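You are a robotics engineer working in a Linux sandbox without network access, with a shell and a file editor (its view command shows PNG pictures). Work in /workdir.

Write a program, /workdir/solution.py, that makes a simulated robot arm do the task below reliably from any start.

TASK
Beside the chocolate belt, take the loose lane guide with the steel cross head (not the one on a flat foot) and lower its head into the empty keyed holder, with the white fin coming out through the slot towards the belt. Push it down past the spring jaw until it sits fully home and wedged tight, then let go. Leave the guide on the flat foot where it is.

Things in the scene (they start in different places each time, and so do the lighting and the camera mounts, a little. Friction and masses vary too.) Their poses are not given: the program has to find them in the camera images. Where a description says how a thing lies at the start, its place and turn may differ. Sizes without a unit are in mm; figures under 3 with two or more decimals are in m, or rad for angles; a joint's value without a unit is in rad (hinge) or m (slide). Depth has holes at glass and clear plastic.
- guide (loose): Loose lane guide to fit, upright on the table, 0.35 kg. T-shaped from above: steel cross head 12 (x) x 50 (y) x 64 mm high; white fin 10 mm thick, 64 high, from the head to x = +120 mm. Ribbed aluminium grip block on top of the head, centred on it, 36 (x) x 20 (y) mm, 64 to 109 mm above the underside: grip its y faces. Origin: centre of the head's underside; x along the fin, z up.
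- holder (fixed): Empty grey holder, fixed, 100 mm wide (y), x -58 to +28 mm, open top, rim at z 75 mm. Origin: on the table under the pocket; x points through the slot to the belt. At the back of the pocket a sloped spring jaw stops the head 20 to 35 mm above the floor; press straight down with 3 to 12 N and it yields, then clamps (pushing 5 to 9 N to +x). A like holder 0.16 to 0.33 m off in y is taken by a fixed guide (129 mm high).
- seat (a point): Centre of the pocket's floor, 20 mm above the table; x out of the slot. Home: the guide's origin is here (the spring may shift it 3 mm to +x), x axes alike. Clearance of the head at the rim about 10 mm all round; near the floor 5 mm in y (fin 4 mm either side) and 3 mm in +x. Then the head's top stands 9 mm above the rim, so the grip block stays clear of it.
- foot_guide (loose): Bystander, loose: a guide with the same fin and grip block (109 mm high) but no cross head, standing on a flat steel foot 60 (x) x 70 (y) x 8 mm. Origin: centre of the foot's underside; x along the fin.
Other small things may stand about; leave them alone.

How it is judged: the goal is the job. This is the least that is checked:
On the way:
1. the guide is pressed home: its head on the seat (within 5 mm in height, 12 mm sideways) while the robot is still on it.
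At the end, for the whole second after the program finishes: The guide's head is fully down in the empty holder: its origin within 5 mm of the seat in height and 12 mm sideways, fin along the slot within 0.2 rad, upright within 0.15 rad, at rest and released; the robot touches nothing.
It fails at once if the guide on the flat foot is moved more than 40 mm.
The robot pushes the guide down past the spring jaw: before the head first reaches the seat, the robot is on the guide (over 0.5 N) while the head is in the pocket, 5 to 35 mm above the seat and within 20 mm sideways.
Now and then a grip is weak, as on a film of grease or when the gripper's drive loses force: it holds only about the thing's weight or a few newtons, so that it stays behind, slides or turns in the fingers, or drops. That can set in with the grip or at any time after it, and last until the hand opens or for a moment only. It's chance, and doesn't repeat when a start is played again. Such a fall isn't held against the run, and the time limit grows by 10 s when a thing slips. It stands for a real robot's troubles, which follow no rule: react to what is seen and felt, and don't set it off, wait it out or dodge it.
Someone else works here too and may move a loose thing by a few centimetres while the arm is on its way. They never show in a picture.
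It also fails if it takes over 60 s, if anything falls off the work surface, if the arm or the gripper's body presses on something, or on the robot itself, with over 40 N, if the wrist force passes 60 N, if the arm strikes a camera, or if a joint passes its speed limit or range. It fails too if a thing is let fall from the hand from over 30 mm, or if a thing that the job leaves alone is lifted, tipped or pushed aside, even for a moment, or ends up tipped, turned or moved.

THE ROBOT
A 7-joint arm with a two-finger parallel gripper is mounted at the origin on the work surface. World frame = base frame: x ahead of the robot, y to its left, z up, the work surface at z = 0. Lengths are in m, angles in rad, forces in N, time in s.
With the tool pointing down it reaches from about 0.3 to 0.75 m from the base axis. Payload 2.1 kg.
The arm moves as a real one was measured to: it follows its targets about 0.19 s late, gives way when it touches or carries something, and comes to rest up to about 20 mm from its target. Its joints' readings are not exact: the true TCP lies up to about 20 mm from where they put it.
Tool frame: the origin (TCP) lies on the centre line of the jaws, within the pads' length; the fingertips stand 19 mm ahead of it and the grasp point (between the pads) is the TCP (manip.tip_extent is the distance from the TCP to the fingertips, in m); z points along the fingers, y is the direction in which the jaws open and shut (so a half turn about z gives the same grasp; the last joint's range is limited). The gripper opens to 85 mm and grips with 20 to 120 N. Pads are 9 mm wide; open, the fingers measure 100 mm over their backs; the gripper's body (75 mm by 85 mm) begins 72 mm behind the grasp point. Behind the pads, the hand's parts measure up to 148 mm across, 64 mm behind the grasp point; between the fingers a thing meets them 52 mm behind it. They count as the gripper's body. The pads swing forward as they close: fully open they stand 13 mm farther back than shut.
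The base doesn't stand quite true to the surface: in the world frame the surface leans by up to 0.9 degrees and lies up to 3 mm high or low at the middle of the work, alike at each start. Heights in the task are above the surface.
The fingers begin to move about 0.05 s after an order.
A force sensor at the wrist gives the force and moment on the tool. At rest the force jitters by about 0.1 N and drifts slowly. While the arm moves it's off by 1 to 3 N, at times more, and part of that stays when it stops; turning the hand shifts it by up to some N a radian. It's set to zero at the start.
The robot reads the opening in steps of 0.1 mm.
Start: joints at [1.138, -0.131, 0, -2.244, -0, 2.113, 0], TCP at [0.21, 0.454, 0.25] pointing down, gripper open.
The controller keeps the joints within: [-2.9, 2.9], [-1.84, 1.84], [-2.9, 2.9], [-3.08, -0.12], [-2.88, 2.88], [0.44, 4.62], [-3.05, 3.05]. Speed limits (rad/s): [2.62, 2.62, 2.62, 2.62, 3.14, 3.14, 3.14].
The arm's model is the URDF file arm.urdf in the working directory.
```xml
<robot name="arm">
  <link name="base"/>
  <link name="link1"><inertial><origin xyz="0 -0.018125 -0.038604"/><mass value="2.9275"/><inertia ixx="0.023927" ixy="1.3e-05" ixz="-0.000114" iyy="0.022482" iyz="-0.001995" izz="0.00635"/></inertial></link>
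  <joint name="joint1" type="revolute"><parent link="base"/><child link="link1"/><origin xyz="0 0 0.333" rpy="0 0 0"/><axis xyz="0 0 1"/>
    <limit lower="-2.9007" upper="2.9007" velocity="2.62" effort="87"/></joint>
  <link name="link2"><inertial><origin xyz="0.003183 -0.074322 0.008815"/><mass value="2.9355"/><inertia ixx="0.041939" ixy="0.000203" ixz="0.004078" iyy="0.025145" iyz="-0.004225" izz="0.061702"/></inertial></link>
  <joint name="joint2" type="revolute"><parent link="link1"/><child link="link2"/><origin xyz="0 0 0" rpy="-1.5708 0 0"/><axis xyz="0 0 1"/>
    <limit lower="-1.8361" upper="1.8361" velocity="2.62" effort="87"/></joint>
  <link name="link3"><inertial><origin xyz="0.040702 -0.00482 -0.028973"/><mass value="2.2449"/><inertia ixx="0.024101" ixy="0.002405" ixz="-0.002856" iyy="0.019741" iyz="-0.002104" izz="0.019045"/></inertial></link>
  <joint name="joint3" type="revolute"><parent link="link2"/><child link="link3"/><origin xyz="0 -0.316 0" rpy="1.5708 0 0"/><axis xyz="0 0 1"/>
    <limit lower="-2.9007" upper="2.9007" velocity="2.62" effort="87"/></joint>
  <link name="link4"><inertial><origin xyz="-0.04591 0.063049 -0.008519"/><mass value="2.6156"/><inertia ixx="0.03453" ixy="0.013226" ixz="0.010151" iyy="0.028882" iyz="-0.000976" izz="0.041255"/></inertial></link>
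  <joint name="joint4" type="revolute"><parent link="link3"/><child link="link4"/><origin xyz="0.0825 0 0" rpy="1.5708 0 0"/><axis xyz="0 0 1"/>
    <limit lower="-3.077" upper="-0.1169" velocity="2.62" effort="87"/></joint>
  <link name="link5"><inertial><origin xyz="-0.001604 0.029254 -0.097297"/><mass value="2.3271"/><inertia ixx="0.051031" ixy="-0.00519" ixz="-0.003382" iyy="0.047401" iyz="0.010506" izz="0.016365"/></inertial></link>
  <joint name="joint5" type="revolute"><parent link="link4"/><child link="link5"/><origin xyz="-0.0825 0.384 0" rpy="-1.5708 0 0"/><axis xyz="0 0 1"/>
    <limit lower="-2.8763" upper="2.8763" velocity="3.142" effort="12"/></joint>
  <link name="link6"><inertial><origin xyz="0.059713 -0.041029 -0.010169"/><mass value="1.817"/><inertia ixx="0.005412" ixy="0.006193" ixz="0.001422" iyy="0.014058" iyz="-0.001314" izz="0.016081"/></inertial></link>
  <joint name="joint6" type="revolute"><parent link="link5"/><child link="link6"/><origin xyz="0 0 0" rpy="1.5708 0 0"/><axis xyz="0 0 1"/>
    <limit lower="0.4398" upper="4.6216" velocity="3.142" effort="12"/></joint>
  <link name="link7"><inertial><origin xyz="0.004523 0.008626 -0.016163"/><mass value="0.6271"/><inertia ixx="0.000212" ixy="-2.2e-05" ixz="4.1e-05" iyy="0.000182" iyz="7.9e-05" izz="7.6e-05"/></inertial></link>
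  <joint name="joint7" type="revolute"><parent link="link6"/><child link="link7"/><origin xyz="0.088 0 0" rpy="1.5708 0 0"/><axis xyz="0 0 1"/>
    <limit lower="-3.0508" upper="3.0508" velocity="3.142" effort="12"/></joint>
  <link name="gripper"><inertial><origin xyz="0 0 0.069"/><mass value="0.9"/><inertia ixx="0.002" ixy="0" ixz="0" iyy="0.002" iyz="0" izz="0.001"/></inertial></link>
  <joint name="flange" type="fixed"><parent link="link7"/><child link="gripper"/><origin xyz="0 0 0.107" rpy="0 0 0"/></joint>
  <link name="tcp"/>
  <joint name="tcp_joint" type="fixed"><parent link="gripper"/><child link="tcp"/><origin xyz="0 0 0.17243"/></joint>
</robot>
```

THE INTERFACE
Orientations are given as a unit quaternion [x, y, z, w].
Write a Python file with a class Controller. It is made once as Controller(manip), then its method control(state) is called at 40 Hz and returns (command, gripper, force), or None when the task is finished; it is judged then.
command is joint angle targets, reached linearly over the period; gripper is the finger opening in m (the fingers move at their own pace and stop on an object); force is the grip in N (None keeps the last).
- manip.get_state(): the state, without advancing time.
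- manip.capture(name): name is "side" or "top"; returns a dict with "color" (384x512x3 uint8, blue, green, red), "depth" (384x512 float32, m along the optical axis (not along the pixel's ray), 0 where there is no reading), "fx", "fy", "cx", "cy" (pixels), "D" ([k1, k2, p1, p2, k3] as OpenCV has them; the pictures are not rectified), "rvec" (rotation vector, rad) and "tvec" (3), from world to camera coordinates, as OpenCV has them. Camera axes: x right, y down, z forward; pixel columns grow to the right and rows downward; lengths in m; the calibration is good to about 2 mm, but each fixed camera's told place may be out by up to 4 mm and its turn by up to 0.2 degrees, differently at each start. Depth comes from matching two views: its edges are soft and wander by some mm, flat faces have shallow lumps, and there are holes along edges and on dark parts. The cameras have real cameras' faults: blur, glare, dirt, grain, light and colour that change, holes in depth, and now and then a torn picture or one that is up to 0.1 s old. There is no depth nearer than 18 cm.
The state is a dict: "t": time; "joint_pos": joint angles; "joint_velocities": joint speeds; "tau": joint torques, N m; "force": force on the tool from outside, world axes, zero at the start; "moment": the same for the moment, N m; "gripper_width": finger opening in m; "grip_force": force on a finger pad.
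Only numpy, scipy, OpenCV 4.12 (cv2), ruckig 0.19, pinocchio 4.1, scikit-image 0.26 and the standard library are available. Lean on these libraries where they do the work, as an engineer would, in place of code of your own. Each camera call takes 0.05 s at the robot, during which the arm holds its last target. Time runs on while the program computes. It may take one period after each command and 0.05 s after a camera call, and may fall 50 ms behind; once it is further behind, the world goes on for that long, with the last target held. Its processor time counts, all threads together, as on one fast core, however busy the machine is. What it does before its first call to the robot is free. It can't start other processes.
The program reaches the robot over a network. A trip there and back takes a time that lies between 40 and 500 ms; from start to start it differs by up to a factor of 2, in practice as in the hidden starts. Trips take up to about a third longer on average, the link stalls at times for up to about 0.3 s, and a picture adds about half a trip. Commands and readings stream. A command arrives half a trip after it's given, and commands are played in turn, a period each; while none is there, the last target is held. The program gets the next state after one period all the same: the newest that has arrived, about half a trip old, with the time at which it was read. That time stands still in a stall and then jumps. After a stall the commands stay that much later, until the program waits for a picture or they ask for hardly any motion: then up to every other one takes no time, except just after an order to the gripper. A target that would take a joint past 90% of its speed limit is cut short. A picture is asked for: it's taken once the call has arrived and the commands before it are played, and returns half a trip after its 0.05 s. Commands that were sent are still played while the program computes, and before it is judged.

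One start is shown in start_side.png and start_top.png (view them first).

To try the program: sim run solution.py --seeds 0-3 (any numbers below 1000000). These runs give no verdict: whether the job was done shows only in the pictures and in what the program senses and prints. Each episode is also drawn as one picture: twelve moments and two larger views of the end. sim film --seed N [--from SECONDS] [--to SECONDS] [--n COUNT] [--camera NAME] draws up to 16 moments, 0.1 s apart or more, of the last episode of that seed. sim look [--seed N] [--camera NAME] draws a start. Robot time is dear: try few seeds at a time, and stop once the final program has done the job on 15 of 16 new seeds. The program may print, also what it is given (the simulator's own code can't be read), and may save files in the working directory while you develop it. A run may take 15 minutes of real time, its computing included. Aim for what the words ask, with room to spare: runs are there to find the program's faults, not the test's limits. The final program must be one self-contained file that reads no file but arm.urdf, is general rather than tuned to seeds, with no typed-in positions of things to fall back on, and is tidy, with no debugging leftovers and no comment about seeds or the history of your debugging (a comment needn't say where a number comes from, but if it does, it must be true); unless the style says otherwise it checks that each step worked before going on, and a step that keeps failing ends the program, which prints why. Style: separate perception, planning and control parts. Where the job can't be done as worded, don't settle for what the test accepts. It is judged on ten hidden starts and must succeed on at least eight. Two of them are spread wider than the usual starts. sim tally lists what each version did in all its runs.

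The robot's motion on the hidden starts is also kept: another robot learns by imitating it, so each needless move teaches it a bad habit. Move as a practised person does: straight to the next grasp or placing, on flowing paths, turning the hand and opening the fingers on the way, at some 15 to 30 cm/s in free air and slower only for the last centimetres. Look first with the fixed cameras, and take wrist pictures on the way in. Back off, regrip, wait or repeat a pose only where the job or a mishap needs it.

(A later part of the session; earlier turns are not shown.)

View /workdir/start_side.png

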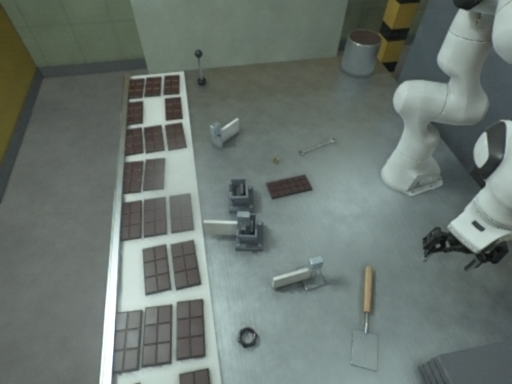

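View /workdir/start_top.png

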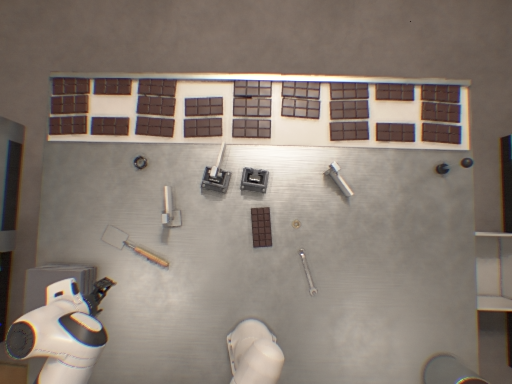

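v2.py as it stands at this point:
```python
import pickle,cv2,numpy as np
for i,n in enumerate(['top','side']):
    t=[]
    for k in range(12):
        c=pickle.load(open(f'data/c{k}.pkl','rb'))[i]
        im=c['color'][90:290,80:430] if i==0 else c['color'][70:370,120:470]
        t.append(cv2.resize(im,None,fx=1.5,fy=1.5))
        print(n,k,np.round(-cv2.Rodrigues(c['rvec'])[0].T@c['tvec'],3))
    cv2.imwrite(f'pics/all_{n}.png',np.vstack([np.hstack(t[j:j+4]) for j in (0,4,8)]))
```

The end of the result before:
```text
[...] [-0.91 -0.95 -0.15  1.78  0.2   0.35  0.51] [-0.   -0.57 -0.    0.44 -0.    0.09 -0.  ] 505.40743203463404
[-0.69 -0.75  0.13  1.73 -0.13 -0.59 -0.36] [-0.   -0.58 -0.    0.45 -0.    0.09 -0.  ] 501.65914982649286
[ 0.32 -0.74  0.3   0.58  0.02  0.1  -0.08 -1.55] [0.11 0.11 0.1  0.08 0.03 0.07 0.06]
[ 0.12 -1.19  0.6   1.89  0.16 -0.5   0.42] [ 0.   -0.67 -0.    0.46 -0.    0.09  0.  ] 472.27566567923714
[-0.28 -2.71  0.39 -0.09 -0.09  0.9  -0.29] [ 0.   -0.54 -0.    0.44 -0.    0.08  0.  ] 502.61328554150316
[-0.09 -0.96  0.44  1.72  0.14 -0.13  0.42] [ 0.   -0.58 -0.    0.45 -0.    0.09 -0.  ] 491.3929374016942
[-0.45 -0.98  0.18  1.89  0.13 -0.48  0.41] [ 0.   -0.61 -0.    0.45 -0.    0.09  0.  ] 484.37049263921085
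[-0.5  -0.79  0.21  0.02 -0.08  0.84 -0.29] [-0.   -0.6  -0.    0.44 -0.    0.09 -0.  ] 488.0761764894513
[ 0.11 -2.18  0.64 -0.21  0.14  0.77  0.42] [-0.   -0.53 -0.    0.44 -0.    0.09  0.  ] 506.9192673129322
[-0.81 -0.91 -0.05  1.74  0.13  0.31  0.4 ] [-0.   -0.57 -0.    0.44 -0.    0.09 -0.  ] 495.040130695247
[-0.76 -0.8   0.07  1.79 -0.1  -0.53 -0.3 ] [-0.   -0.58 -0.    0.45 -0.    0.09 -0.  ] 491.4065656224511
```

```bash
cd /workdir; cat > solution.py <<'E'
"""Fit the cross-head lane guide into the empty keyed holder.

Perception  fits simple solid models of the guides, the holder and the hand to depth pictures.
Planning    chooses the grasp and lays smooth paths over a height map of the table.
Control     makes the soft arm follow them, and runs the job as a series of checked steps.

Poses are in the scene frame: the side camera's idea of the world, levelled so that the table is
z = 0. The hand is measured in that frame too, so camera and joint errors drop out.
"""
from collections import deque, namedtuple
from itertools import product

import cv2
import numpy as np
import pinocchio as pin
from ruckig import InputParameter, Ruckig, Trajectory
from scipy import ndimage
from scipy.optimize import least_squares
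from scipy.spatial import cKDTree
from scipy.spatial.transform import Rotation

PERIOD = 0.025
UP = np.array([0.0, 0.0, 1.0])

SEAT_HEIGHT = 0.020
RIM_HEIGHT = 0.075
GUIDE_HEIGHT = 0.109
GUIDE_WEIGHT = 0.35 * 9.81
GRIP_POINT = np.array([0.0, 0.0, 0.091])    # on the guide; the fingertips end 8 mm above its head
BLOCK_WIDTH, BLOCK_LENGTH = 0.020, 0.036
FULL_OPENING = 0.085


class Mishap(Exception):
    """A step did not work; the job looks again and retries."""


class GiveUp(Exception):
    """The job cannot go on."""


def turn(axes, angles):
    return Rotation.from_euler(axes, angles).as_matrix()


def pose_at(position, yaw=0.0):
    return pin.SE3(turn("z", yaw), np.array(position, float))


def heading(pose):
    return np.arctan2(pose.rotation[1, 0], pose.rotation[0, 0])


def tilt(pose):
    return np.arccos(np.clip(pose.rotation[2, 2], -1.0, 1.0))


def wrap(angle):
    return (angle + np.pi) % (2 * np.pi) - np.pi


def to_outer(pose, points):
    return points @ pose.rotation.T + pose.translation


def to_inner(pose, points):
    return (points - pose.translation) @ pose.rotation


# ==================================================================================================
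# Perception
# ==================================================================================================

def box_distance(points, low, high):
    """Signed distance from points to an axis-aligned box."""
    x, y, z = (np.maximum(low[i] - points[..., i], points[..., i] - high[i]) for i in range(3))
    outside = np.sqrt(np.maximum(x, 0) ** 2 + np.maximum(y, 0) ** 2 + np.maximum(z, 0) ** 2)
    return outside + np.minimum(np.maximum(np.maximum(x, y), z), 0)


class Solid:
    """A union of boxes, each given as (x0, x1, y0, y1, z0, z1) in mm."""

    def __init__(self, *boxes):
        self.boxes = [(box[0::2], box[1::2]) for box in np.array(boxes) / 1000]
        self.corners = np.array([c for box in self.boxes for c in product(*zip(*box))])

    def distance(self, points):
        return np.min([box_distance(points, *box) for box in self.boxes], axis=0)

    def render(self, pose, eye, rays, depth):
        """Draw the solid into `depth`, seen from `eye` along `rays` (3 x n)."""
        eye = to_inner(pose, eye)
        inverse = 1 / (pose.rotation.T.astype(np.float32) @ rays + np.float32(1e-9))
        for low, high in self.boxes:
            a = (low - eye).astype(np.float32)[:, None] * inverse
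            b = (high - eye).astype(np.float32)[:, None] * inverse
            enter, leave = np.minimum(a, b).max(axis=0), np.maximum(a, b).min(axis=0)
            depth = np.where((enter < leave) & (enter < depth), enter, depth)
        return depth


FIN, BLOCK = (6, 120, -5, 5, 0, 64), (-18, 18, -10, 10, 64, 109)
GUIDE = Solid(FIN, BLOCK, (-6, 6, -25, 25, 0, 64))
FOOT_GUIDE = Solid(FIN, BLOCK, (-6, 6, -5, 5, 0, 64), (-30, 30, -35, 35, 0, 8))
HOLDER = Solid((-57, 27, -50, 50, 0, 20),                                    # base plate
               (-38, -31, -40, 40, 0, 75),                                   # back wall
               (-38, 20, 33, 40, 0, 75), (-38, 20, -40, -33, 0, 75),         # side walls
               (14, 20, 11, 40, 0, 75), (14, 20, -40, -11, 0, 75),           # cheeks of the slot
               (-23, -5, -19, 19, 0, 65))                                    # spring jaw

# The ways the guide can rest: upright, on either side, or on its back.
UPRIGHT = np.eye(3)
RESTS = (UPRIGHT, turn("zx", [0.17, -np.pi / 2]), turn("zx", [-0.17, np.pi / 2]), turn("y", -1.76))

WRIST_BUTTONS = pin.SE3(turn("yz", [-0.33, np.pi / 4]), np.array([0.042, 0.042, -0.204]))


def hand_distance(points, opening):
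    """Signed distance from points in the tool frame to the gripper and the wrist above it."""
    share = opening / FULL_OPENING
    mirrored = np.c_[points[:, 0], np.abs(points[:, 1]), points[:, 2]]
    radial = np.c_[np.hypot(points[:, 0], points[:, 1]), np.zeros(len(points)), points[:, 2]]
    return np.min([
        box_distance(radial, (-1, -1, -0.300), (0.0433, 1, -0.172)),
        box_distance(radial, (-1, -1, -0.180), (0.0367, 1, -0.115)),
        box_distance(to_inner(WRIST_BUTTONS, points), (-0.04, -0.033, 0), (0.026, 0.033, 0.025)),
        box_distance(mirrored, (-0.015, -1, -0.130), (0.015, 0.034, -0.072)),
        box_distance(mirrored, (-0.009, 0.015, -0.090 - 0.016 * share),
                     (0.009, 0.050 + 0.021 * share, -0.053)),
        box_distance(mirrored, (-0.005, opening / 2, -0.055),
                     (0.005, opening / 2 + 0.008, 0.019 - 0.013 * share ** 2)),
    ], axis=0)


class Camera:
    """A fixed camera whose pose and depth scale are trimmed so that it sees the table at z = 0."""

    MIDDLE = np.array([0.5, 0.0, 0.0])

    def __init__(self, picture):
        self.matrix = np.array([[picture["fx"], 0, picture["cx"]],
                                [0, picture["fy"], picture["cy"]], [0, 0, 1]])
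        self.distortion = np.asarray(picture["D"], float)
        self.shape = picture["depth"].shape
        pixels = np.dstack(np.indices(self.shape)[::-1]).astype(np.float32).reshape(-1, 1, 2)
        flat = cv2.undistortPoints(pixels, self.matrix, self.distortion).reshape(*self.shape, 2)
        rays = np.dstack([flat, np.ones(self.shape)])
        told = pin.SE3(cv2.Rodrigues(np.asarray(picture["rvec"], float))[0],
                       np.asarray(picture["tvec"], float)).inverse()

        points = to_outer(told, (rays * picture["depth"][..., None])[::3, ::3].reshape(-1, 3))
        slope_x, slope_y, height = self._table_plane(points - self.MIDDLE)
        lean = pin.exp3(np.array([-slope_y, slope_x, 0.0]))
        self.levelling = pin.SE3(lean, self.MIDDLE - lean @ self.MIDDLE)
        self.pose = self.levelling * told
        self.scale = told.translation[2] / (told.translation[2] - height)
        self.rays = (rays @ self.pose.rotation.T).astype(np.float32)
        self.table = (self.eye[2] / np.maximum(-self.rays[..., 2], 0.01)).astype(np.float32)
        self.background = self.table

    @staticmethod
    def _table_plane(points):
        points = points[(np.abs(points - [-0.06, 0, 0]) < [0.24, 0.5, 0.03]).all(axis=1)]
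        if len(points) < 300:
            raise Mishap("the table is not in the depth picture")
        design = np.c_[points[:, :2], np.ones(len(points))]
        inliers = np.ones(len(points), bool)
        for tolerance in (0.010, 0.007, 0.006, 0.006):
            plane = np.linalg.lstsq(design[inliers], points[inliers, 2], rcond=None)[0]
            inliers = np.abs(design @ plane - points[:, 2]) < tolerance
        return plane

    @property
    def eye(self):
        return self.pose.translation

    def window(self, points, margin):
        """The part of the picture that holds the points."""
        pixels = cv2.projectPoints(to_inner(self.pose, points), np.zeros(3), np.zeros(3),
                                   self.matrix, self.distortion)[0][:, 0, ::-1]
        low = np.clip(pixels.min(axis=0) - margin, 0, np.subtract(self.shape, 4)).astype(int)
        high = np.clip(pixels.max(axis=0) + margin + 1, low + 4, self.shape).astype(int)
        return slice(low[0], high[0]), slice(low[1], high[1])


class Shot:
    """One depth picture, as points in the scene frame."""

    def __init__(self, camera, picture):
        self.camera = camera
        self.depth = picture["depth"] * np.float32(camera.scale)
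        self.points = camera.rays * self.depth[..., None] + camera.eye.astype(np.float32)
        x, y, z = np.moveaxis(self.points, -1, 0)
        self.valid = (self.depth > 0) & (x > 0.15) & (np.hypot(x, y) < 0.95) & (z > -0.02)

    def new_points(self):
        """The points that stand out in front of the camera's background."""
        background = cv2.erode(self.camera.background, np.ones((3, 3), np.uint8))
        return self.points[self.valid & (self.depth < background - 0.015)].astype(float)


class Patch:
    """The pixels of a shot round a solid, for comparing with rendered depth."""

    SUBPIXELS = np.array([[-3, -1], [-1, 3], [1, -3], [3, 1]], np.float32) / 8
    EDGE_BLUR = 1.0     # px

    def __init__(self, shot, solid, pose):
        camera = shot.camera
        self.window = camera.window(to_outer(pose, solid.corners), margin=7)
        self.eye = camera.eye
        self.depth = shot.depth[self.window]
        self.background = camera.background[self.window]
        rays = camera.rays[self.window]
        down, across = np.gradient(rays, axis=(0, 1))
        rays = np.array([rays + v * down + u * across for v, u in self.SUBPIXELS])
        self.rays = np.ascontiguousarray(rays.reshape(-1, 3).T)
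        self.backdrop = np.tile(self.background.ravel(), len(self.SUBPIXELS))

        nearest = cv2.erode(self.render(solid, pose), np.ones((7, 7), np.uint8))
        in_front = (self.depth > 0) & (self.depth < nearest - 0.025)
        self.usable = (self.depth > 0) & ~ndimage.binary_dilation(in_front)

    def render(self, solid, pose):
        depth = solid.render(pose, self.eye, self.rays, self.backdrop)
        depth = depth.reshape(-1, *self.depth.shape).mean(axis=0)
        return cv2.GaussianBlur(depth, (0, 0), self.EDGE_BLUR)

    def residual(self, solid, pose):
        return (self.render(solid, pose) - self.depth)[self.usable].astype(float)

    def evidence(self, solid, pose):
        """Pixels the solid explains better than the background does, and pixels it covers."""
        model, depth = self.render(solid, pose)[self.usable], self.depth[self.usable]
        background = cv2.GaussianBlur(self.background, (0, 0), self.EDGE_BLUR)[self.usable]

        def match(a, b):
            return 1 / (1 + ((a - b) / 0.012) ** 2)

        return np.array([np.sum(match(model, depth) - match(background, depth)),
                         np.sum(1 - match(model, background))])


Fit = namedtuple("Fit", "pose gain quality")

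# Freedoms of a fit, as indices into (x, y, z, roll, pitch, yaw) of the solid's own frame.
ON_TABLE, IN_HAND, FREE = [0, 1, 5], [0, 1, 2, 4, 5], [0, 1, 2, 3, 4, 5]
FIT_STEP = np.array([0.001, 0.001, 0.001, 0.02, 0.015, 0.015])


def nudged(pose, freedoms, steps):
    change = np.zeros(6)
    change[freedoms] = steps * FIT_STEP[freedoms]
    return pose * pin.SE3(pin.exp3(change[3:]), change[:3])


def fit_points(solid, pose, points, freedoms):
    """Rough fit: bring the solid's surface onto the points."""
    points = points[::1 + len(points) // 250]
    result = least_squares(
        lambda steps: solid.distance(to_inner(nudged(pose, freedoms, steps), points)),
        np.zeros(len(freedoms)), loss="cauchy", f_scale=0.006, x_scale=10, max_nfev=10, xtol=0.01)
    return nudged(pose, freedoms, result.x)


def judge(solid, pose, shots):
    gain, covered = sum(Patch(shot, solid, pose).evidence(solid, pose) for shot in shots)
    return Fit(pose, gain, gain / max(covered, 100))


def fit_depth(solid, pose, shots, freedoms):
    """Fine fit: make the rendered solid match the depth pictures."""
    patches = [Patch(shot, solid, pose) for shot in shots]

    def residual(steps):
        moved = nudged(pose, freedoms, steps)
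        return np.concatenate([patch.residual(solid, moved) for patch in patches] + [1e-3 * steps])

    def jacobian(steps):
        return np.column_stack([(residual(steps + d) - residual(steps - d)) / 2
                                for d in np.eye(len(steps))])

    result = least_squares(residual, np.zeros(len(freedoms)), jacobian, loss="soft_l1",
                           f_scale=0.005, x_scale=3, max_nfev=7, ftol=1e-3)
    return judge(solid, nudged(pose, freedoms, result.x), shots)


class Grid:
    """A map of the table from above."""

    CELL, CORNER, SHAPE = 0.005, np.array([0.0, -1.0]), (200, 400)

    @classmethod
    def cells(cls, points):
        index = ((points[..., :2] - cls.CORNER) / cls.CELL).astype(int)
        return tuple(np.moveaxis(np.clip(index, 0, np.subtract(cls.SHAPE, 1)), -1, 0))

    @classmethod
    def heights(cls, points):
        heights = np.zeros(cls.SHAPE)
        np.maximum.at(heights, cls.cells(points), points[:, 2])
        return heights

    @classmethod
    def clusters(cls, points, smallest):
        labels = ndimage.label(ndimage.binary_dilation(cls.heights(points) > 0))[0]
        labels = labels[cls.cells(points)]
        return [points[labels == k] for k in np.flatnonzero(np.bincount(labels) >= smallest)]


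def within_reach(points):
    radius = np.hypot(points[:, 0], points[:, 1])
    return points[(points[:, 0] > 0.22) & (radius > 0.28) & (radius < 0.9)]


def summit(points):
    """The middle of the highest part of a set of points, at its top."""
    top = np.sort(points[:, 2])[-3:][0]
    high = points[points[:, 2] > top - 0.015]
    return np.r_[high[:, :2].mean(axis=0), top]


class Perception:
    """Finds the holder, the guide and the hand, and remembers what else stands on the table."""

    GOOD_FIT = 0.45
    TALLEST = 0.14

    def __init__(self):
        self.cameras = {}
        self.holder = None
        self.heights = None

    def shot(self, name, picture):
        if name not in self.cameras:
            self.cameras[name] = Camera(picture)
        return Shot(self.cameras[name], picture)

    @property
    def seat(self):
        return self.holder * pose_at([0, 0, SEAT_HEIGHT])

    def survey(self, side, top):
        """First look at the whole table; returns the guide's pose."""
        points = within_reach(top.new_points())
        guides = []
        for block in Grid.clusters(points[points[:, 2] > 0.092], smallest=12):
            peak = summit(block)
            if abs(peak[2] - GUIDE_HEIGHT) < 0.012:
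                guides.append(self._standing_guide(peak, points, [side, top]))
        crossed = [fit for fit, has_head in guides if has_head and fit.quality > self.GOOD_FIT]
        if not crossed:
            raise Mishap("no loose guide with a cross head is in sight")
        guide = max(crossed, key=lambda fit: fit.gain).pose
        for fit, _ in guides:
            if fit.quality > self.GOOD_FIT:
                points = points[GUIDE.distance(to_inner(fit.pose, points)) > 0.015]
        holder = self._empty_holder(points, top)

        # The side camera alone can see past the arm later on, so its view of the holder counts.
        self.holder = fit_depth(HOLDER, fit_depth(HOLDER, holder, [side, top], ON_TABLE).pose,
                                [side], ON_TABLE[:2]).pose
        top.camera.pose.translation += self.holder.translation - holder.translation
        self._remember_surroundings(guide, [side, top])
        return guide

    def _standing_guide(self, peak, points, shots):
        """Fit an upright guide under a grip block; also tells whether it has the cross head."""
        peak = np.r_[peak[:2], GUIDE_HEIGHT]
        pose = self._rough_pose(UPRIGHT, peak, points, ON_TABLE)
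        fit = fit_depth(GUIDE, pose, shots, ON_TABLE)
        return fit, fit.gain > judge(FOOT_GUIDE, fit.pose, shots).gain

    @staticmethod
    def _rough_pose(rest, peak, points, freedoms):
        """Hang the guide's highest part at `peak`, and swing it round to meet the most points."""
        corners = GUIDE.corners @ rest.T
        anchor = corners[corners[:, 2] > corners[:, 2].max() - 0.012].mean(axis=0)
        points = points[np.linalg.norm(points[:, :2] - peak[:2], axis=1) < 0.14]
        sample = points[::1 + len(points) // 400]
        yaws = turn("z", np.linspace(-np.pi, np.pi, 60, endpoint=False)[:, None])
        distance = GUIDE.distance(((sample - peak) @ yaws + anchor) @ rest)
        yaw = yaws[np.argmax(np.exp(-(distance / 0.010) ** 2).sum(axis=1))]
        pose = pin.SE3(yaw @ rest, peak - yaw @ anchor)
        near = points[GUIDE.distance(to_inner(pose, points)) < 0.02]
        return fit_points(GUIDE, pose, near, freedoms) if len(near) > 10 else pose

    def _empty_holder(self, points, top):
        fits = []
        for cluster in Grid.clusters(points[points[:, 2] > 0.045], smallest=100):
            if abs(summit(cluster)[2] - RIM_HEIGHT) < 0.015:
                middle = np.r_[cluster[:, :2].mean(axis=0), 0]
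                guesses = [pose_at(middle, yaw) * pose_at([0.012, 0, 0])
                           for yaw in np.linspace(-1.2, 1.2, 13)]
                guess = max(guesses, key=lambda pose: judge(HOLDER, pose, [top]).gain)
                fits.append(fit_depth(HOLDER, guess, [top], ON_TABLE))
        fits = [fit for fit in fits if fit.quality > self.GOOD_FIT]
        if not fits:
            raise Mishap("no empty holder is in sight")
        return max(fits, key=lambda fit: fit.gain).pose

    def _remember_surroundings(self, guide, shots):
        """Keep all but the guide and the arm, as camera backgrounds and as a height map."""
        clouds = []
        for shot in shots:
            camera = shot.camera
            patch = Patch(shot, GUIDE, guide)
            still = shot.valid & (shot.points[..., 2] < self.TALLEST)
            covered = patch.render(GUIDE, guide) < patch.background - 0.005
            on_guide = GUIDE.distance(to_inner(guide, shot.points[patch.window])) < 0.02
            still[patch.window] &= ~(covered | on_guide)
            depth = np.where(still, shot.depth, camera.table)
            camera.background = np.where(still, depth, cv2.medianBlur(depth, 3))
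            clouds.append(shot.points[still & (shot.points[..., 2] > 0.012)])
        cloud = np.vstack(clouds)
        neighbours = cKDTree(cloud).query(cloud, k=[4], distance_upper_bound=0.01)[0][:, 0]
        self.heights = Grid.heights(cloud[np.isfinite(neighbours)])

    @staticmethod
    def hand_shift(shot, hand, opening):
        """How far the hand in the picture lies from `hand`, its pose by the joint readings."""
        points = shot.points[shot.valid & (shot.points[..., 2] > hand.translation[2])]
        points = to_inner(hand, points)
        points = points[(np.abs(points - [0, 0, -0.135]) < [0.11, 0.11, 0.1]).all(axis=1)]
        points = points[hand_distance(points, opening) < 0.03]
        if len(points) < 150:
            raise Mishap("the hand is not in sight")
        points = points[::1 + len(points) // 800]
        result = least_squares(lambda shift: hand_distance(points - shift, opening), np.zeros(3),
                               loss="cauchy", f_scale=0.004, x_scale=0.01, max_nfev=20, xtol=1e-3)
        if np.mean(np.abs(result.fun) < 0.005) < 0.6:
            raise Mishap("the hand does not look as it should")
        return hand.rotation @ result.x

    @staticmethod
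    def _loose_points(shots, hand, opening):
        points = within_reach(np.vstack([shot.new_points() for shot in shots]))
        return points[hand_distance(to_inner(hand, points), opening) > 0.012]

    def find_guide(self, shots, hand, opening, expected):
        """The pose of the guide, out of the hand, however it lies. None if it is not seen."""
        standing = pose_at(expected.translation, heading(expected))
        if tilt(expected) < 0.15:
            fit = fit_depth(GUIDE, standing, shots, ON_TABLE)
            shift = np.linalg.norm(fit.pose.translation - expected.translation)
            if fit.quality > 0.65 and shift < 0.008:
                return fit.pose

        points = self._loose_points(shots, hand, opening)
        points = points[(points[:, 2] > 0.012) & (points[:, 2] < 0.19)]
        fits = []
        for cluster in Grid.clusters(points, smallest=40):
            if np.ptp(cluster[:, :2], axis=0).max() < 0.25:
                fits += self._resting_guides(cluster, shots)
        fits = [fit for fit in fits if fit.quality > self.GOOD_FIT]
        return max(fits, key=lambda fit: fit.gain).pose if fits else None

    def _resting_guides(self, cluster, shots):
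        peak = summit(cluster)
        fits = []
        if abs(peak[2] - GUIDE_HEIGHT) < 0.012:
            fit, has_head = self._standing_guide(peak, cluster, shots)
            if fit.quality > 0.65:
                return [fit] if has_head else []
            fits += [fit] if has_head else []
        guesses = [judge(GUIDE, self._rough_pose(rest, peak, cluster, FREE), shots)
                   for rest in RESTS]
        fit = fit_depth(GUIDE, max(guesses, key=lambda fit: fit.gain).pose, shots, FREE)
        if fit.gain > judge(FOOT_GUIDE, fit.pose, shots).gain:
            fits.append(fit)
        return fits

    def find_held_guide(self, shot, hand, opening, expected):
        """The pose of the guide in the hand, where it may have slid or turned. None if not seen."""
        points = self._loose_points([shot], hand, opening)
        points = points[np.linalg.norm(points - hand.translation, axis=1) < 0.17]
        points = points[(points[:, 2] < hand.translation[2] + 0.02)
                        & (np.abs(to_inner(expected, points)[:, 1]) < 0.035)]
        if len(points) < 40:
            return None
        grip = pose_at(GRIP_POINT)
        swung = [expected * grip * pin.SE3(turn("y", pitch), np.zeros(3)) * grip.inverse()
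                 for pitch in (0.0, 0.4)]
        guesses = [expected] + [fit_points(GUIDE, pose, points, [0, 1, 2, 4]) for pose in swung]
        guess = max(guesses, key=lambda pose: judge(GUIDE, pose, [shot]).gain)
        fit = fit_depth(GUIDE, guess, [shot], IN_HAND)
        return fit.pose if fit.quality > self.GOOD_FIT else None


# ==================================================================================================
# Planning
# ==================================================================================================
# A waypoint is the hand's (x, y, z, yaw, pitch, roll), with the angles taken from "pointing down".
# The yaw is not wrapped: it tells which way round the wrist has to go.

DOWN = np.diag([1.0, -1.0, -1.0])


def hand_pose(waypoint):
    return pin.SE3(pin.rpy.rpyToMatrix(*waypoint[:2:-1]) @ DOWN, np.array(waypoint[:3]))


def waypoint_of(pose, near_yaw):
    roll, pitch, yaw = pin.rpy.matrixToRpy(pose.rotation @ DOWN)
    return np.r_[pose.translation, near_yaw + wrap(yaw - near_yaw), pitch, roll]


def raised(waypoint, height):
    return waypoint + np.r_[0, 0, height, 0, 0, 0]


class Kinematics:
    LOWER = np.array([-2.9, -1.84, -2.9, -3.08, -2.88, 0.44, -3.05]) + 0.05
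    UPPER = np.array([2.9, 1.84, 2.9, -0.12, 2.88, 4.62, 3.05]) - 0.05
    WRIST_COMFORT = 2.85    # beyond this the elbow swings out to spare the last joint

    def __init__(self):
        self.model = pin.buildModelFromUrdf("arm.urdf")
        self.data = self.model.createData()
        self.tcp, self.flange = self.model.getFrameId("tcp"), self.model.getFrameId("gripper")

    def forward(self, q):
        pin.framesForwardKinematics(self.model, self.data, q)
        return self.data.oMf[self.tcp].copy()

    def jacobian(self, q, frame):
        return pin.computeFrameJacobian(self.model, self.data, q, frame, pin.LOCAL_WORLD_ALIGNED)

    def error(self, pose, q):
        now = self.forward(q)
        return np.r_[pose.translation - now.translation, pin.log3(pose.rotation @ now.rotation.T)]

    def inverse(self, pose, q, iterations=3):
        """Joint angles for `pose`, starting from `q` and keeping the elbow up."""
        for _ in range(iterations):
            excess = q[6] - np.clip(q[6], -self.WRIST_COMFORT, self.WRIST_COMFORT)
            posture = np.zeros((2, 7))
            posture[0, 2], posture[1, 6] = 0.002, 0.2 * abs(excess)
            rows = np.vstack([self.jacobian(q, self.tcp), posture])
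            wanted = np.r_[self.error(pose, q), -0.002 * q[2], -0.1 * abs(excess) * excess]
            q = q + np.clip(np.linalg.lstsq(rows, wanted, rcond=None)[0], -0.3, 0.3)
        return q


def leg(change, speed, spin=1.7):
    """A smooth straight move: the offsets from its start, one for each period."""
    seconds = max(np.linalg.norm(change[:3]) / speed, np.linalg.norm(change[3:]) / spin, 0.02)
    request, profile = InputParameter(1), Trajectory(1)
    request.target_position = [seconds]
    request.max_velocity, request.max_acceleration, request.max_jerk = [1.0], [3.5], [18.0]
    Ruckig(1).calculate(request, profile)
    times = np.arange(1, int(profile.duration / PERIOD) + 2) * PERIOD
    return np.array([profile.at_time(t)[0][0] / seconds for t in times])[:, None] * change


def blend(start, *timed_legs):
    """The path made by legs that overlap in time, each given as (first period, leg)."""
    periods = np.arange(max(first + len(steps) for first, steps in timed_legs))
    path = np.tile(start, (len(periods), 1))
    for first, steps in timed_legs:
        path[first:] += steps[np.minimum(periods[first:] - first, len(steps) - 1)]
    return path


def line(start, goal, speed):
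    return start + leg(goal - start, speed)


def funnel(start, goal, speed):
    """Move to `goal` along its approach axis, making the sideways correction early."""
    axis = hand_pose(goal).rotation[:, 2]
    along = np.r_[axis * (axis @ (goal - start)[:3]), 0, 0, 0]
    across = leg(goal - start - along, speed=0.1, spin=1.0)
    return blend(start, (0, across), (max(len(across) - 12, 0), leg(along, speed)))


class Planner:
    SPEED, LIFT_SPEED = 0.28, 0.2
    SIDE_MARGIN, TOP_MARGIN = 0.025, 0.022
    HAND_OUTLINE = np.array([[0, y, z] for y, z in ((0, 0.01), (0.03, 0.01), (0.05, 0.006),
                                                    (0.074, -0.05)) for y in (y, -y)])
    GUIDE_OUTLINE = np.array([[x, 0, 0] for x in np.linspace(0, 0.12, 5)]
                             + [[0, y, z] for y in (-0.025, 0.025) for z in (0, 0.064)])

    def __init__(self, kinematics):
        self.kinematics = kinematics
        self.floor = None

    def set_obstacles(self, heights, guide=None):
        """Take a height map of the table, and the guide too if it stands loose on it."""
        if guide is not None:
            filled = np.array([np.linspace(a, b, 5) for a, b in product(GUIDE.corners, repeat=2)])
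            heights = np.maximum(heights, Grid.heights(to_outer(guide, filled.reshape(-1, 3))))
        size = 2 * round(self.SIDE_MARGIN / Grid.CELL) + 1
        disc = cv2.getStructuringElement(cv2.MORPH_ELLIPSE, (size, size))
        self.floor = cv2.dilate(heights, disc) + self.TOP_MARGIN

    def arc(self, start, goal, grip=None, lift=0.0):
        """Up, across and down in one flow, over all obstacles. `grip` is the held guide's pose."""
        outline = self.HAND_OUTLINE
        if grip is not None:
            outline = np.vstack([outline, to_outer(grip, self.GUIDE_OUTLINE)])
        across = leg((goal - start) * [1, 1, 0, 1, 1, 1], self.SPEED)
        swept = np.array([to_outer(hand_pose(start + step), outline) for step in across])
        needed = self.floor[Grid.cells(swept)] - swept[..., 2] + start[2]
        for end in (swept[0], swept[-1]):
            needed[np.linalg.norm(swept - end, axis=-1) < 0.004] = 0
        needed = needed.max(axis=1)
        top = max(needed.max(), start[2] + lift, goal[2])

        def vertical(change):
            speed = np.clip(abs(change) / 0.6, 0.05, self.LIFT_SPEED)
            return leg(raised(np.zeros(6), change), speed)

        def clear(path, first):
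            return (path[first:first + len(across), 2] >= needed - 1e-6).all()

        rise, fall = vertical(top - start[2]), vertical(goal[2] - top)
        earliest = np.searchsorted(rise[:, 2], lift / 2)
        go = next(k for k in range(earliest, len(rise) + 1)
                  if clear(blend(start, (0, rise), (k, across)), k))
        end = go + len(across)
        paths = (blend(start, (0, rise), (go, across), (k, fall))
                 for k in range(max(end - len(fall), go), end + 1))
        return next(path for path in paths if clear(path, go))

    def effort(self, q, to_base, waypoints):
        """How much the joints turn on the way through the waypoints; infinite if they cannot."""
        total = 0.0
        for a, b in zip(waypoints, waypoints[1:]):
            for waypoint in np.linspace(a, b, 3 + int(np.abs(b - a).max() / 0.4))[1:]:
                pose = to_base * hand_pose(waypoint)
                q, before = self.kinematics.inverse(pose, q, iterations=6), q
                if (np.abs(self.kinematics.error(pose, q)).max() > 0.003
                        or (q < Kinematics.LOWER).any() or (q > Kinematics.UPPER).any()):
                    return np.inf
                total += np.abs(q - before).sum()
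        return total

    def choose(self, q, to_base, here, guide, grasps, places):
        """The easiest (grasp, hand at the guide, hand at the place) among those offered."""
        whole_turns = [np.r_[0, 0, 0, k * 2 * np.pi, 0, 0] for k in (-1, 0, 1)]

        def windings(pose):
            bearing = np.arctan2(pose.translation[1], pose.translation[0])
            options = waypoint_of(pose, bearing) + whole_turns
            return [w for w in options if abs(w[3] - bearing) < np.pi + 0.2]

        options = [(grasp, pick, put) for grasp, place in product(grasps, places)
                   for pick, put in product(windings(guide * grasp), windings(place * grasp))]
        efforts = [self.effort(q, to_base, [here, pick, put]) for _, pick, put in options]
        if not np.isfinite(min(efforts, default=np.inf)):
            raise GiveUp("the arm cannot reach the guide where it lies")
        return options[np.argmin(efforts)]

    @staticmethod
    def grasps(approach, jaw):
        """The two hand poses, in the guide's frame, with these tool z and y axes."""
        return [pin.SE3(np.column_stack([np.cross(y, approach), y, approach]), GRIP_POINT)
                for y in (jaw, -jaw)]

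    def upright_grasps(self):
        return self.grasps(-UP, np.array([0.0, 1.0, 0.0]))

    def righting_grasps(self, guide):
        """Grasps for a fallen guide that share the turn to upright between picking and placing."""
        down = -guide.rotation[2]
        jaw = np.eye(3)[0 if abs(down[1]) > max(abs(down[0]), 0.6) else 1]
        approach = down - UP
        approach -= jaw * (jaw @ approach)
        if down[2] > 0.6:
            raise GiveUp("the guide lies on its grip block, which the fingers cannot get at")
        return self.grasps(approach / np.linalg.norm(approach), jaw)

    def free_places(self, near, yaws):
        """For each yaw, the pose closest to `near` where the guide can stand and be gripped."""
        offsets = np.array(list(product(np.arange(-0.24, 0.25, 0.02), repeat=2)))
        spots = np.c_[near[:2] + offsets[np.argsort(np.hypot(*offsets.T))], np.zeros(len(offsets))]
        radius = np.hypot(spots[:, 0], spots[:, 1])
        spots = spots[(radius > 0.42) & (radius < 0.68) & (np.abs(spots[:, 1]) < 0.45)]
        outline = np.vstack([self.GUIDE_OUTLINE, [[0, 0.045, 0], [0, -0.045, 0], [-0.02, 0, 0]]])
        places = []
        for yaw in yaws:
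            footprints = spots[:, None] + outline @ turn("z", yaw).T
            free = (self.floor[Grid.cells(footprints)] <= self.TOP_MARGIN).all(axis=1)
            places += [pose_at(spot, yaw) for spot in spots[free][:1]]
        return places


# ==================================================================================================
# Control
# ==================================================================================================

class Arm:
    """Follows waypoints. The arm is a soft spring about its joint targets, so the targets are
    offset by what friction, load and any wanted push would otherwise deflect it."""

    JOINT_STIFFNESS = np.diag([40.0, 30, 50, 25, 35, 25, 10])
    HAND_STIFFNESS = np.diag([400.0, 400, 400, 15, 15, 15])
    FRICTION = np.array([0.45, 0.75, 0.4, 0.8, 0.3, 0.68, 0.4])
    SAG = np.array([0.0, -1.75, 0.0, 0.9, 0.0, 0.2, 0.08])
    TRIM_GAIN, TRIM_LIMIT = 400.0, 5.0      # N per m and second; N
    MAX_STEP = 0.8 * PERIOD * np.array([2.62, 2.62, 2.62, 2.62, 3.14, 3.14, 3.14])

    def __init__(self, kinematics, state):
        self.kinematics = kinematics
        self.state = state
        self.to_scene = pin.SE3.Identity()
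        self.q = np.array(state["joint_pos"])
        self.target = self.q.copy()
        self.waypoint = waypoint_of(self.pose, self.q[0] - self.q[6])
        self.velocity = np.zeros(6)
        self.opening, self.grip_force = FULL_OPENING, None
        self.push = 0.0         # downward force asked for; negative to carry a load
        self.trimming = True
        self.trim = np.zeros(3)
        self.sliding = np.zeros(7)
        self.torque = np.zeros(7)
        self.trail = deque(maxlen=44)
        self.forces = deque([np.array(state["force"])], maxlen=5)

    def sense(self, state):
        self.fresh = state["t"] > self.state["t"]
        self.state = state
        if self.fresh:
            self.forces.append(np.array(state["force"]))

    @property
    def pose(self):
        return self.to_scene * self.kinematics.forward(np.array(self.state["joint_pos"]))

    @property
    def speed(self):
        jacobian = self.kinematics.jacobian(np.array(self.state["joint_pos"]), self.kinematics.tcp)
        twist = jacobian @ self.state["joint_velocities"]
        return np.linalg.norm(twist * [1, 1, 1, 0.1, 0.1, 0.1])

    @property
    def force(self):
        return np.mean(self.forces, axis=0)

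    @property
    def width(self):
        return self.state["gripper_width"]

    def recalibrate(self, change):
        """Change where the base stands in the scene frame, without moving the arm."""
        self.to_scene = change * self.to_scene
        self.waypoint = waypoint_of(change * hand_pose(self.waypoint), self.waypoint[3])

    def command(self, waypoint):
        self.velocity, self.waypoint = waypoint - self.waypoint, waypoint
        pose = self.to_scene.inverse() * hand_pose(waypoint)
        q, before = self.kinematics.inverse(pose, self.q), self.q
        self.q = q
        self.trail.append(pose.translation)
        self._update_trim()
        self.sliding = np.clip(self.sliding + (q - before) / 0.003, -1, 1)

        at_tcp = self.kinematics.jacobian(q, self.kinematics.tcp)[:3]
        at_flange = self.kinematics.jacobian(q, self.kinematics.flange)
        torque = self.SAG + self.FRICTION * self.sliding + at_tcp.T @ (self.trim - self.push * UP)
        self.torque += 0.35 * (torque - self.torque)
        stiffness = self.JOINT_STIFFNESS + at_flange.T @ self.HAND_STIFFNESS @ at_flange
        target = np.clip(q + np.linalg.solve(stiffness, self.torque),
                         Kinematics.LOWER, Kinematics.UPPER)
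        self.target = self.target + np.clip(target - self.target, -self.MAX_STEP, self.MAX_STEP)
        return self.target, self.opening, self.grip_force

    def _update_trim(self):
        """Integrate the hand's distance from its recent path, which needs no known delay."""
        if self.trimming and self.fresh and self.speed < 0.15:
            position = self.kinematics.forward(np.array(self.state["joint_pos"])).translation
            errors = np.array(self.trail) - position
            error = errors[np.argmin(np.linalg.norm(errors, axis=1))]
            self.trim = np.clip(self.trim + self.TRIM_GAIN * PERIOD * error,
                                -self.TRIM_LIMIT, self.TRIM_LIMIT)

    def follow(self, path, check=None):
        """Run along a path. `check` may raise a Mishap, which brings the hand to a stop."""
        try:
            for waypoint in path:
                yield self.command(waypoint)
                if check:
                    check()
        except Mishap:
            for _ in range(8):
                yield self.command(self.waypoint + 0.7 * self.velocity)
            raise

    def hold(self, seconds, until=None):
        """Stay put for some time or until a condition holds; returns whether it did."""
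        for _ in range(round(seconds / PERIOD)):
            if until and until():
                return True
            yield self.command(self.waypoint)
        return False


class Controller:
    """Runs the job. Each step is a generator that yields one command per period."""

    ATTEMPTS = 5
    GRIP_FORCE = 100.0
    STAND_OFF = 0.055       # hand before the grip point, while it is measured
    HOVER = 0.100           # guide's underside over the table, while it is measured at the holder
    PRESS_FORCE = 20.0

    def __init__(self, manip):
        self.manip = manip
        self.kinematics = Kinematics()
        self.perception = Perception()
        self.planner = Planner(self.kinematics)
        self.arm = None
        self.guide = None       # latest known pose of the guide
        self.steps = self._run()

    def control(self, state):
        self.arm = self.arm or Arm(self.kinematics, state)
        self.arm.sense(state)
        return next(self.steps, None)

    def _report(self, text):
        print(f"[{self.arm.state['t']:5.1f} s] {text}")

    def _run(self):
        try:
            self._survey()
            for _ in range(self.ATTEMPTS):
                try:
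                    if tilt(self.guide) < 0.35:
                        yield from self._fit_guide()
                    else:
                        yield from self._stand_guide_up()
                except Mishap as mishap:
                    self._report(mishap)
                    yield from self._let_go()
                yield from self._look_for_guide()
                if self._is_home(self.guide):
                    self._report("done: the guide sits home in the holder")
                    return
            raise GiveUp(f"the guide is not home after {self.ATTEMPTS} attempts")
        except GiveUp as reason:
            self._report(f"giving up: {reason}")

    # ---- looking ---------------------------------------------------------------------------------

    def _shots(self, *names):
        pictures = [self.manip.capture(name) for name in names]
        self.arm.sense(self.manip.get_state())
        return [self.perception.shot(*pair) for pair in zip(names, pictures)]

    def _survey(self):
        for _ in range(self.ATTEMPTS):
            try:
                self.perception = Perception()
                self.guide = self.perception.survey(*self._shots("side", "top"))
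                self.arm.recalibrate(self.perception.cameras["side"].levelling)
                return
            except Mishap as mishap:
                self._report(mishap)
        raise GiveUp("the guide and the empty holder were not both found")

    def _look(self, *names):
        """Take pictures with the hand at rest, so that they agree with the joint readings."""
        yield from self.arm.hold(0.25)
        for _ in range(4):
            shots = self._shots(*names)
            if self.arm.speed < 0.02:
                break
            yield from self.arm.hold(0.1)
        return shots

    def _measure_hand(self):
        """Take a side picture and correct the hand's place by it; returns the picture."""
        for tries_left in (2, 1, 0):
            shot, = yield from self._look("side")
            try:
                shift = self.perception.hand_shift(shot, self.arm.pose, self.arm.width)
            except Mishap:
                if not tries_left:
                    raise
            else:
                self.arm.recalibrate(pose_at(shift))
                return shot

    def _look_for_guide(self):
        """Find the released guide, moving the arm out of the view only if that is needed."""
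        arm = self.arm
        for names, step_aside in ((["side"], False), (["side", "top"], True),
                                  (["side", "top"], False)):
            if step_aside:
                bearing = np.arctan2(arm.waypoint[1], arm.waypoint[0])
                aside = bearing - 0.55 if bearing > -0.2 else bearing + 0.8
                goal = np.r_[0.4 * np.cos(aside), 0.4 * np.sin(aside), 0.27, arm.waypoint[3], 0, 0]
                goal[3] = np.clip(goal[3], aside - 2.5, aside + 2.5)
                self.planner.set_obstacles(self.perception.heights, self.guide)
                yield from arm.follow(self.planner.arc(arm.waypoint, goal, lift=0.04))
            shots = yield from self._look(*names)
            guide = self.perception.find_guide(shots, arm.pose, arm.width, self.guide)
            if guide is not None:
                self.guide = guide
                return
        raise GiveUp("the guide is nowhere to be seen")

    def _is_home(self, guide):
        offset = self.perception.seat.inverse() * guide
        return (np.hypot(*offset.translation[:2]) < 0.010 and abs(offset.translation[2]) < 0.004
                and abs(heading(offset)) < 0.17 and tilt(offset) < 0.12)

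    # ---- checks during moves ---------------------------------------------------------------------

    def _no_bump(self, limit):
        baseline = self.arm.force

        def check():
            if np.linalg.norm(self.arm.force - baseline) > limit:
                raise Mishap("the hand met something on its way")
        return check

    def _still_held(self):
        if self.arm.width < 0.75 * BLOCK_WIDTH:
            raise Mishap("the guide slipped out of the fingers")

    def _carry(self, goal, grip):
        no_bump = self._no_bump(25.0)

        def check():
            self._still_held()
            no_bump()

        self.planner.set_obstacles(self.perception.heights)
        self.arm.push = -GUIDE_WEIGHT
        yield from self.arm.follow(self.planner.arc(self.arm.waypoint, goal, grip, 0.05), check)

    # ---- steps of the job ------------------------------------------------------------------------

    def _fit_guide(self):
        hover = self.perception.holder * pose_at([0, 0, self.HOVER])
        grip, above = yield from self._pick(self.planner.upright_grasps(), [hover])
        if self._is_in_pocket(self.guide):
            yield from self._press(grip)
        else:
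            origin = self.guide
            yield from self._carry(above, grip)
            yield from self._insert(grip, origin)
        yield from self._let_go()

    def _is_in_pocket(self, guide):
        offset = self.perception.seat.inverse() * guide
        return (np.hypot(*offset.translation[:2]) < 0.012 and offset.translation[2] < 0.042
                and abs(heading(offset)) < 0.3)

    def _stand_guide_up(self):
        self._report("the guide has fallen over: standing it up")
        self.planner.set_obstacles(self.perception.heights)
        yaws = heading(self.perception.holder) + np.arange(8) * np.pi / 4
        places = self.planner.free_places(self.guide.translation, yaws)
        grip, put = yield from self._pick(self.planner.righting_grasps(self.guide), places)
        yield from self._set_down(put, grip)
        yield from self._let_go()

    def _pick(self, grasps, places):
        """Grip the guide; returns its pose in the hand and the waypoint that puts it at a place."""
        arm = self.arm
        grasp, pick, put = self.planner.choose(arm.q, arm.to_scene.inverse(), arm.waypoint,
                                               self.guide, grasps, places)
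        block = BLOCK_LENGTH if abs(grasp.rotation[0, 1]) > 0.5 else BLOCK_WIDTH
        before = waypoint_of(self.guide * grasp * pose_at([0, 0, -self.STAND_OFF]), pick[3])
        arm.opening, arm.grip_force = FULL_OPENING, self.GRIP_FORCE
        self.planner.set_obstacles(self.perception.heights, self.guide)
        yield from arm.follow(self.planner.arc(arm.waypoint, before), self._no_bump(25.0))

        shot = yield from self._measure_hand()
        guide = self.perception.find_guide([shot], arm.pose, arm.width, self.guide)
        if guide is None and tilt(self.guide) > 0.35:
            guide = self.guide      # a slanting hand can hide a fallen guide
        if guide is None:
            raise Mishap("the guide is not to be seen under the hand")
        change, self.guide = self.guide.inverse() * guide, guide
        if np.linalg.norm(change.translation) > 0.08 or np.linalg.norm(pin.log3(change.rotation)) > 0.8:
            raise Mishap("the guide has been moved far")

        pick = waypoint_of(guide * grasp, pick[3])
        no_bump = self._no_bump(12.0)
        arm.opening = block + 0.04
        yield from arm.follow(funnel(arm.waypoint, pick, speed=0.12), no_bump)
        yield from arm.hold(0.1)
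        arm.opening, arm.trimming = 0.0, False
        yield from arm.hold(2.5, until=lambda: arm.width < block + 0.006
                            and (arm.state["grip_force"] > 15 or arm.width < block - 0.006))
        arm.trimming = True
        if abs(arm.width - block) > 0.004:
            raise Mishap(f"the fingers closed to {1000 * arm.width:.0f} mm, not on the grip block")
        return grasp.inverse(), put

    def _insert(self, grip, origin):
        """Measure the held guide above the holder and press it in; retry if it catches."""
        arm = self.arm
        for _ in range(3):
            shot = yield from self._measure_hand()
            self._still_held()
            guide = self.perception.find_held_guide(shot, arm.pose, arm.width, arm.pose * grip)
            if guide is not None:
                seen = arm.pose.inverse() * guide
                slip = (grip.inverse() * seen)
                sunk = np.linalg.norm(slip.act(GRIP_POINT) - GRIP_POINT)
                grip = seen
                if tilt(slip) > 0.15 or sunk > 0.014:
                    self._report("the guide has shifted in the fingers: setting it down to regrip")
                    break
                try:
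                    yield from self._press(grip)
                    return
                except Mishap as mishap:
                    self._still_held()
                    self._report(mishap)
                    arm.push = -GUIDE_WEIGHT
                    hover = self.perception.holder * pose_at([0, 0, self.HOVER]) * grip.inverse()
                    yield from arm.follow(line(arm.waypoint, waypoint_of(hover, arm.waypoint[3]), 0.12))
                    arm.trimming = True
        places = self.planner.free_places(origin.translation, [heading(self.perception.holder)])
        if not places:
            raise GiveUp("there is no free place to set the guide down")
        yield from self._set_down(waypoint_of(places[0] * grip.inverse(), arm.waypoint[3]), grip)

    def _press(self, grip):
        """Lower the head into the pocket and push it past the jaw onto the seat."""
        arm = self.arm
        home = self.perception.seat * pose_at([0.002, 0, 0])
        baseline = arm.force[2]
        start_push = arm.push

        def above_seat():
            return (arm.pose * grip).translation[2] - SEAT_HEIGHT

        def check():
            self._still_held()
            arm.trimming = above_seat() > RIM_HEIGHT - SEAT_HEIGHT
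            depth = 0.035 - (hand_pose(arm.waypoint) * grip).translation[2] + SEAT_HEIGHT
            arm.push = start_push + np.clip(depth / 0.035, 0, 1) * 0.5 * self.PRESS_FORCE
            if above_seat() > 0.045 and arm.force[2] - baseline > 12.0:
                raise Mishap("the guide caught on the rim")

        goal = waypoint_of(home * grip.inverse(), arm.waypoint[3])
        yield from arm.follow(funnel(arm.waypoint, goal, speed=0.06), check)

        # The seat is reached when the guide is down and stays put under more than the jaw's force.
        heights = deque(maxlen=8)
        for period in range(round(4.0 / PERIOD)):
            limit = self.PRESS_FORCE if period * PERIOD < 2.0 else 1.6 * self.PRESS_FORCE
            arm.push = min(arm.push + 20.0 * PERIOD, limit)
            yield arm.command(arm.waypoint)
            if arm.fresh:
                heights.append(above_seat())
            if (len(heights) == heights.maxlen and np.ptp(heights) < 0.0007 and heights[-1] < 0.008
                    and arm.force[2] - baseline > 17.0):
                self.guide = home
                return
        raise Mishap(f"the guide stuck {1000 * above_seat():.0f} mm above the seat")

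    def _set_down(self, put, grip):
        """Stand the held guide on the table, finding the table by touch."""
        arm = self.arm
        yield from self._carry(raised(put, 0.035), grip)
        baseline = arm.force[2]
        for waypoint in line(arm.waypoint, raised(put, -0.015), speed=0.04):
            if arm.force[2] - baseline > 5.0:
                break
            yield arm.command(waypoint)
        yield from arm.hold(1.0, until=lambda: arm.force[2] - baseline > 5.0)
        self.guide = hand_pose(put) * grip

    def _let_go(self):
        """Take the force off, open the fingers and draw the hand back along its axis."""
        arm = self.arm
        arm.trimming = False
        for push in np.linspace(arm.push, 0.0, 2 + int(abs(arm.push) / 2)):
            arm.push = push
            yield arm.command(arm.waypoint)
        clear = min(arm.width + 0.012, FULL_OPENING - 0.003)
        arm.opening = FULL_OPENING
        if not (yield from arm.hold(2.0, until=lambda: arm.width > clear)):
            raise GiveUp("the fingers do not open")
        back = waypoint_of(hand_pose(arm.waypoint) * pose_at([0, 0, -0.075]), arm.waypoint[3])
        yield from arm.follow(line(arm.waypoint, back, speed=0.2))
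        arm.trimming = True
E
cat > t1.py <<'E'
import pickle,time,numpy as np,solution as S
np.set_printoptions(precision=1,suppress=True,linewidth=200)
def v(p): return np.r_[p.translation[:2],S.heading(p)]*1e3
j=S.fit_depth
def fd(*a):
    f=j(*a); Q.append(round(f.quality,2)); return f
S.fit_depth=fd
for k in range(12):
    o=pickle.load(open(f'data/c{k}.pkl','rb'))
    for i in (0,2,4):
        Q=[];t=time.process_time(); P=S.Perception(); a,b=P.shot('side',o[i+1]),P.shot('top',o[i]); t1=time.process_time()
        g=P.survey(a,b); print(k,v(g),v(P.holder),round(t1-t,2),round(time.process_time()-t1,2),np.array(Q)*100)
E
OMP_NUM_THREADS=1 OPENBLAS_NUM_THREADS=1 python3 t1.py
```

```text
0 [ 559.9  422.3 -419.9] [ 501.2  155.  -171.8] 0.08 0.13 [65. 73. 76. 76. 76.]
0 [ 559.3  422.4 -417.6] [ 500.5  155.2 -171.3] 0.06 0.12 [63. 75. 74. 77. 79.]
0 [ 559.2  422.3 -413.3] [ 500.3  155.1 -183.3] 0.05 0.13 [59. 77. 76. 76. 76.]
1 [  543.    391.  -2896.3] [ 607.4 -156.7   57.8] 0.05 0.13 [63. 71. 79. 78. 79.]
1 [  542.8   391.3 -2896.2] [ 607.6 -156.    62.3] 0.05 0.13 [58. 62. 80. 75. 78.]
1 [  543.8   391.5 -2900.8] [ 607.2 -157.1   61.9] 0.05 0.12 [68. 72. 80. 78. 80.]
2 [  577.1  -244.2 -2443.9] [ 475.4   35.1 -152.6] 0.05 0.13 [63. 63. 77. 68. 69.]
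2 [  577.3  -244.4 -2448.8] [ 475.3   35.7 -167.7] 0.05 0.15 [61. 69. 76. 68. 69.]
2 [  577.2  -244.1 -2445.5] [ 474.4   35.3 -174.8] 0.05 0.14 [61. 68. 76. 70. 69.]
3 [ 466.9 -346.6  -28.9] [ 640.6  226.  -186. ] 0.05 0.13 [68. 64. 73. 72. 72.]
3 [ 467.6 -345.7  -44.6] [ 640.   227.3 -186.3] 0.05 0.13 [64. 63. 68. 71. 73.]
3 [ 467.8 -345.1  -40.9] [ 640.1  225.9 -182.9] 0.04 0.13 [65. 66. 71. 73. 76.]
4 [  591.9  -343.7 -2308.7] [598.9 -60.9 170.3] 0.04 0.13 [63. 66. 73. 62. 68.]
4 [  592.   -343.7 -2301.1] [597.8 -60.8 149.5] 0.04 0.12 [68. 65. 77. 67. 69.]
4 [  591.7  -343.7 -2304.9] [598.4 -60.3 178.2] 0.05 0.14 [62. 69. 77. 68. 71.]
5 [488.9 363.  775.2] [572.3 -91.7 -76.6] 0.05 0.12 [69. 58. 79. 76. 76.]
5 [490.  363.2 781. ] [571.6 -90.9 -84.4] 0.05 0.12 [73. 60. 77. 74. 73.]
5 [490.2 363.7 782.7] [572.6 -91.  -73.3] 0.05 0.13 [72. 59. 79. 76. 75.]
6 [  537.9  -236.5 -1471.4] [562.1 203.  -40.3] 0.04 0.13 [59. 61. 73. 74. 77.]
6 [  537.8  -236.5 -1452.6] [561.9 202.7 -64.7] 0.05 0.12 [61. 62. 74. 75. 77.]
6 [  538.1  -236.2 -1455.5] [562.  201.7 -51.6] 0.05 0.13 [58. 63. 73. 75. 77.]
7 [ 572.2  220.7 -228.1] [ 539.1 -201.6  -93.6] 0.05 0.12 [61. 73. 79. 78. 79.]
7 [ 571.   220.4 -218.5] [ 540.2 -201.7  -94.6] 0.04 0.12 [62. 76. 79. 77. 81.]
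7 [ 571.5  221.1 -226.6] [ 538.  -203.  -110.5] 0.05 0.11 [58. 77. 80. 76. 76.]
8 [461.7 236.5 498.7] [478.2 110.4  71.6] 0.04 0.13 [60. 71. 76. 67. 72.]
8 [461.9 236.4 502.7] [478.9 110.5  76.2] 0.04 0.12 [56. 66. 77. 70. 74.]
8 [461.7 236.9 479.5] [479.9 110.8  76.6] 0.04 0.13 [55. 71. 77. 70. 75.]
9 [ 473.4 -222.9 -997.8] [ 653.2   17.8 -148.5] 0.04 0.13 [47. 61. 79. 66. 74.]
9 [  473.2  -223.1 -1003.9] [ 653.2   17.6 -160.3] 0.05 0.13 [49. 63. 72. 66. 76.]
9 [  474.4  -222.  -1026.8] [ 653.    19.1 -161.6] 0.05 0.14 [52. 62. 73. 58. 67.]
10 [ 643.5 -301.6 2359. ] [ 496.1 -110.1   91.8] 0.05 0.13 [61. 60. 75. 71. 75.]
10 [ 643.8 -301.8 2359.4] [ 494.7 -110.9   97.8] 0.06 0.13 [60. 68. 76. 70. 74.]
10 [ 643.9 -302.1 2360.4] [ 494.6 -110.2   82.2] 0.05 0.13 [65. 68. 73. 67. 74.]
11 [ 486.3 -311.7 2507.4] [ 472.7  111.3 -195.5] 0.05 0.14 [59. 55. 76. 57. 72.]
11 [ 485.3 -312.1 2487.4] [ 472.8  110.8 -170.7] 0.04 0.13 [62. 55. 77. 57. 68.]
11 [ 486.1 -312.4 2502. ] [ 473.3  112.4 -188.8] 0.05 0.15 [59. 48. 75. 55. 69.]
```

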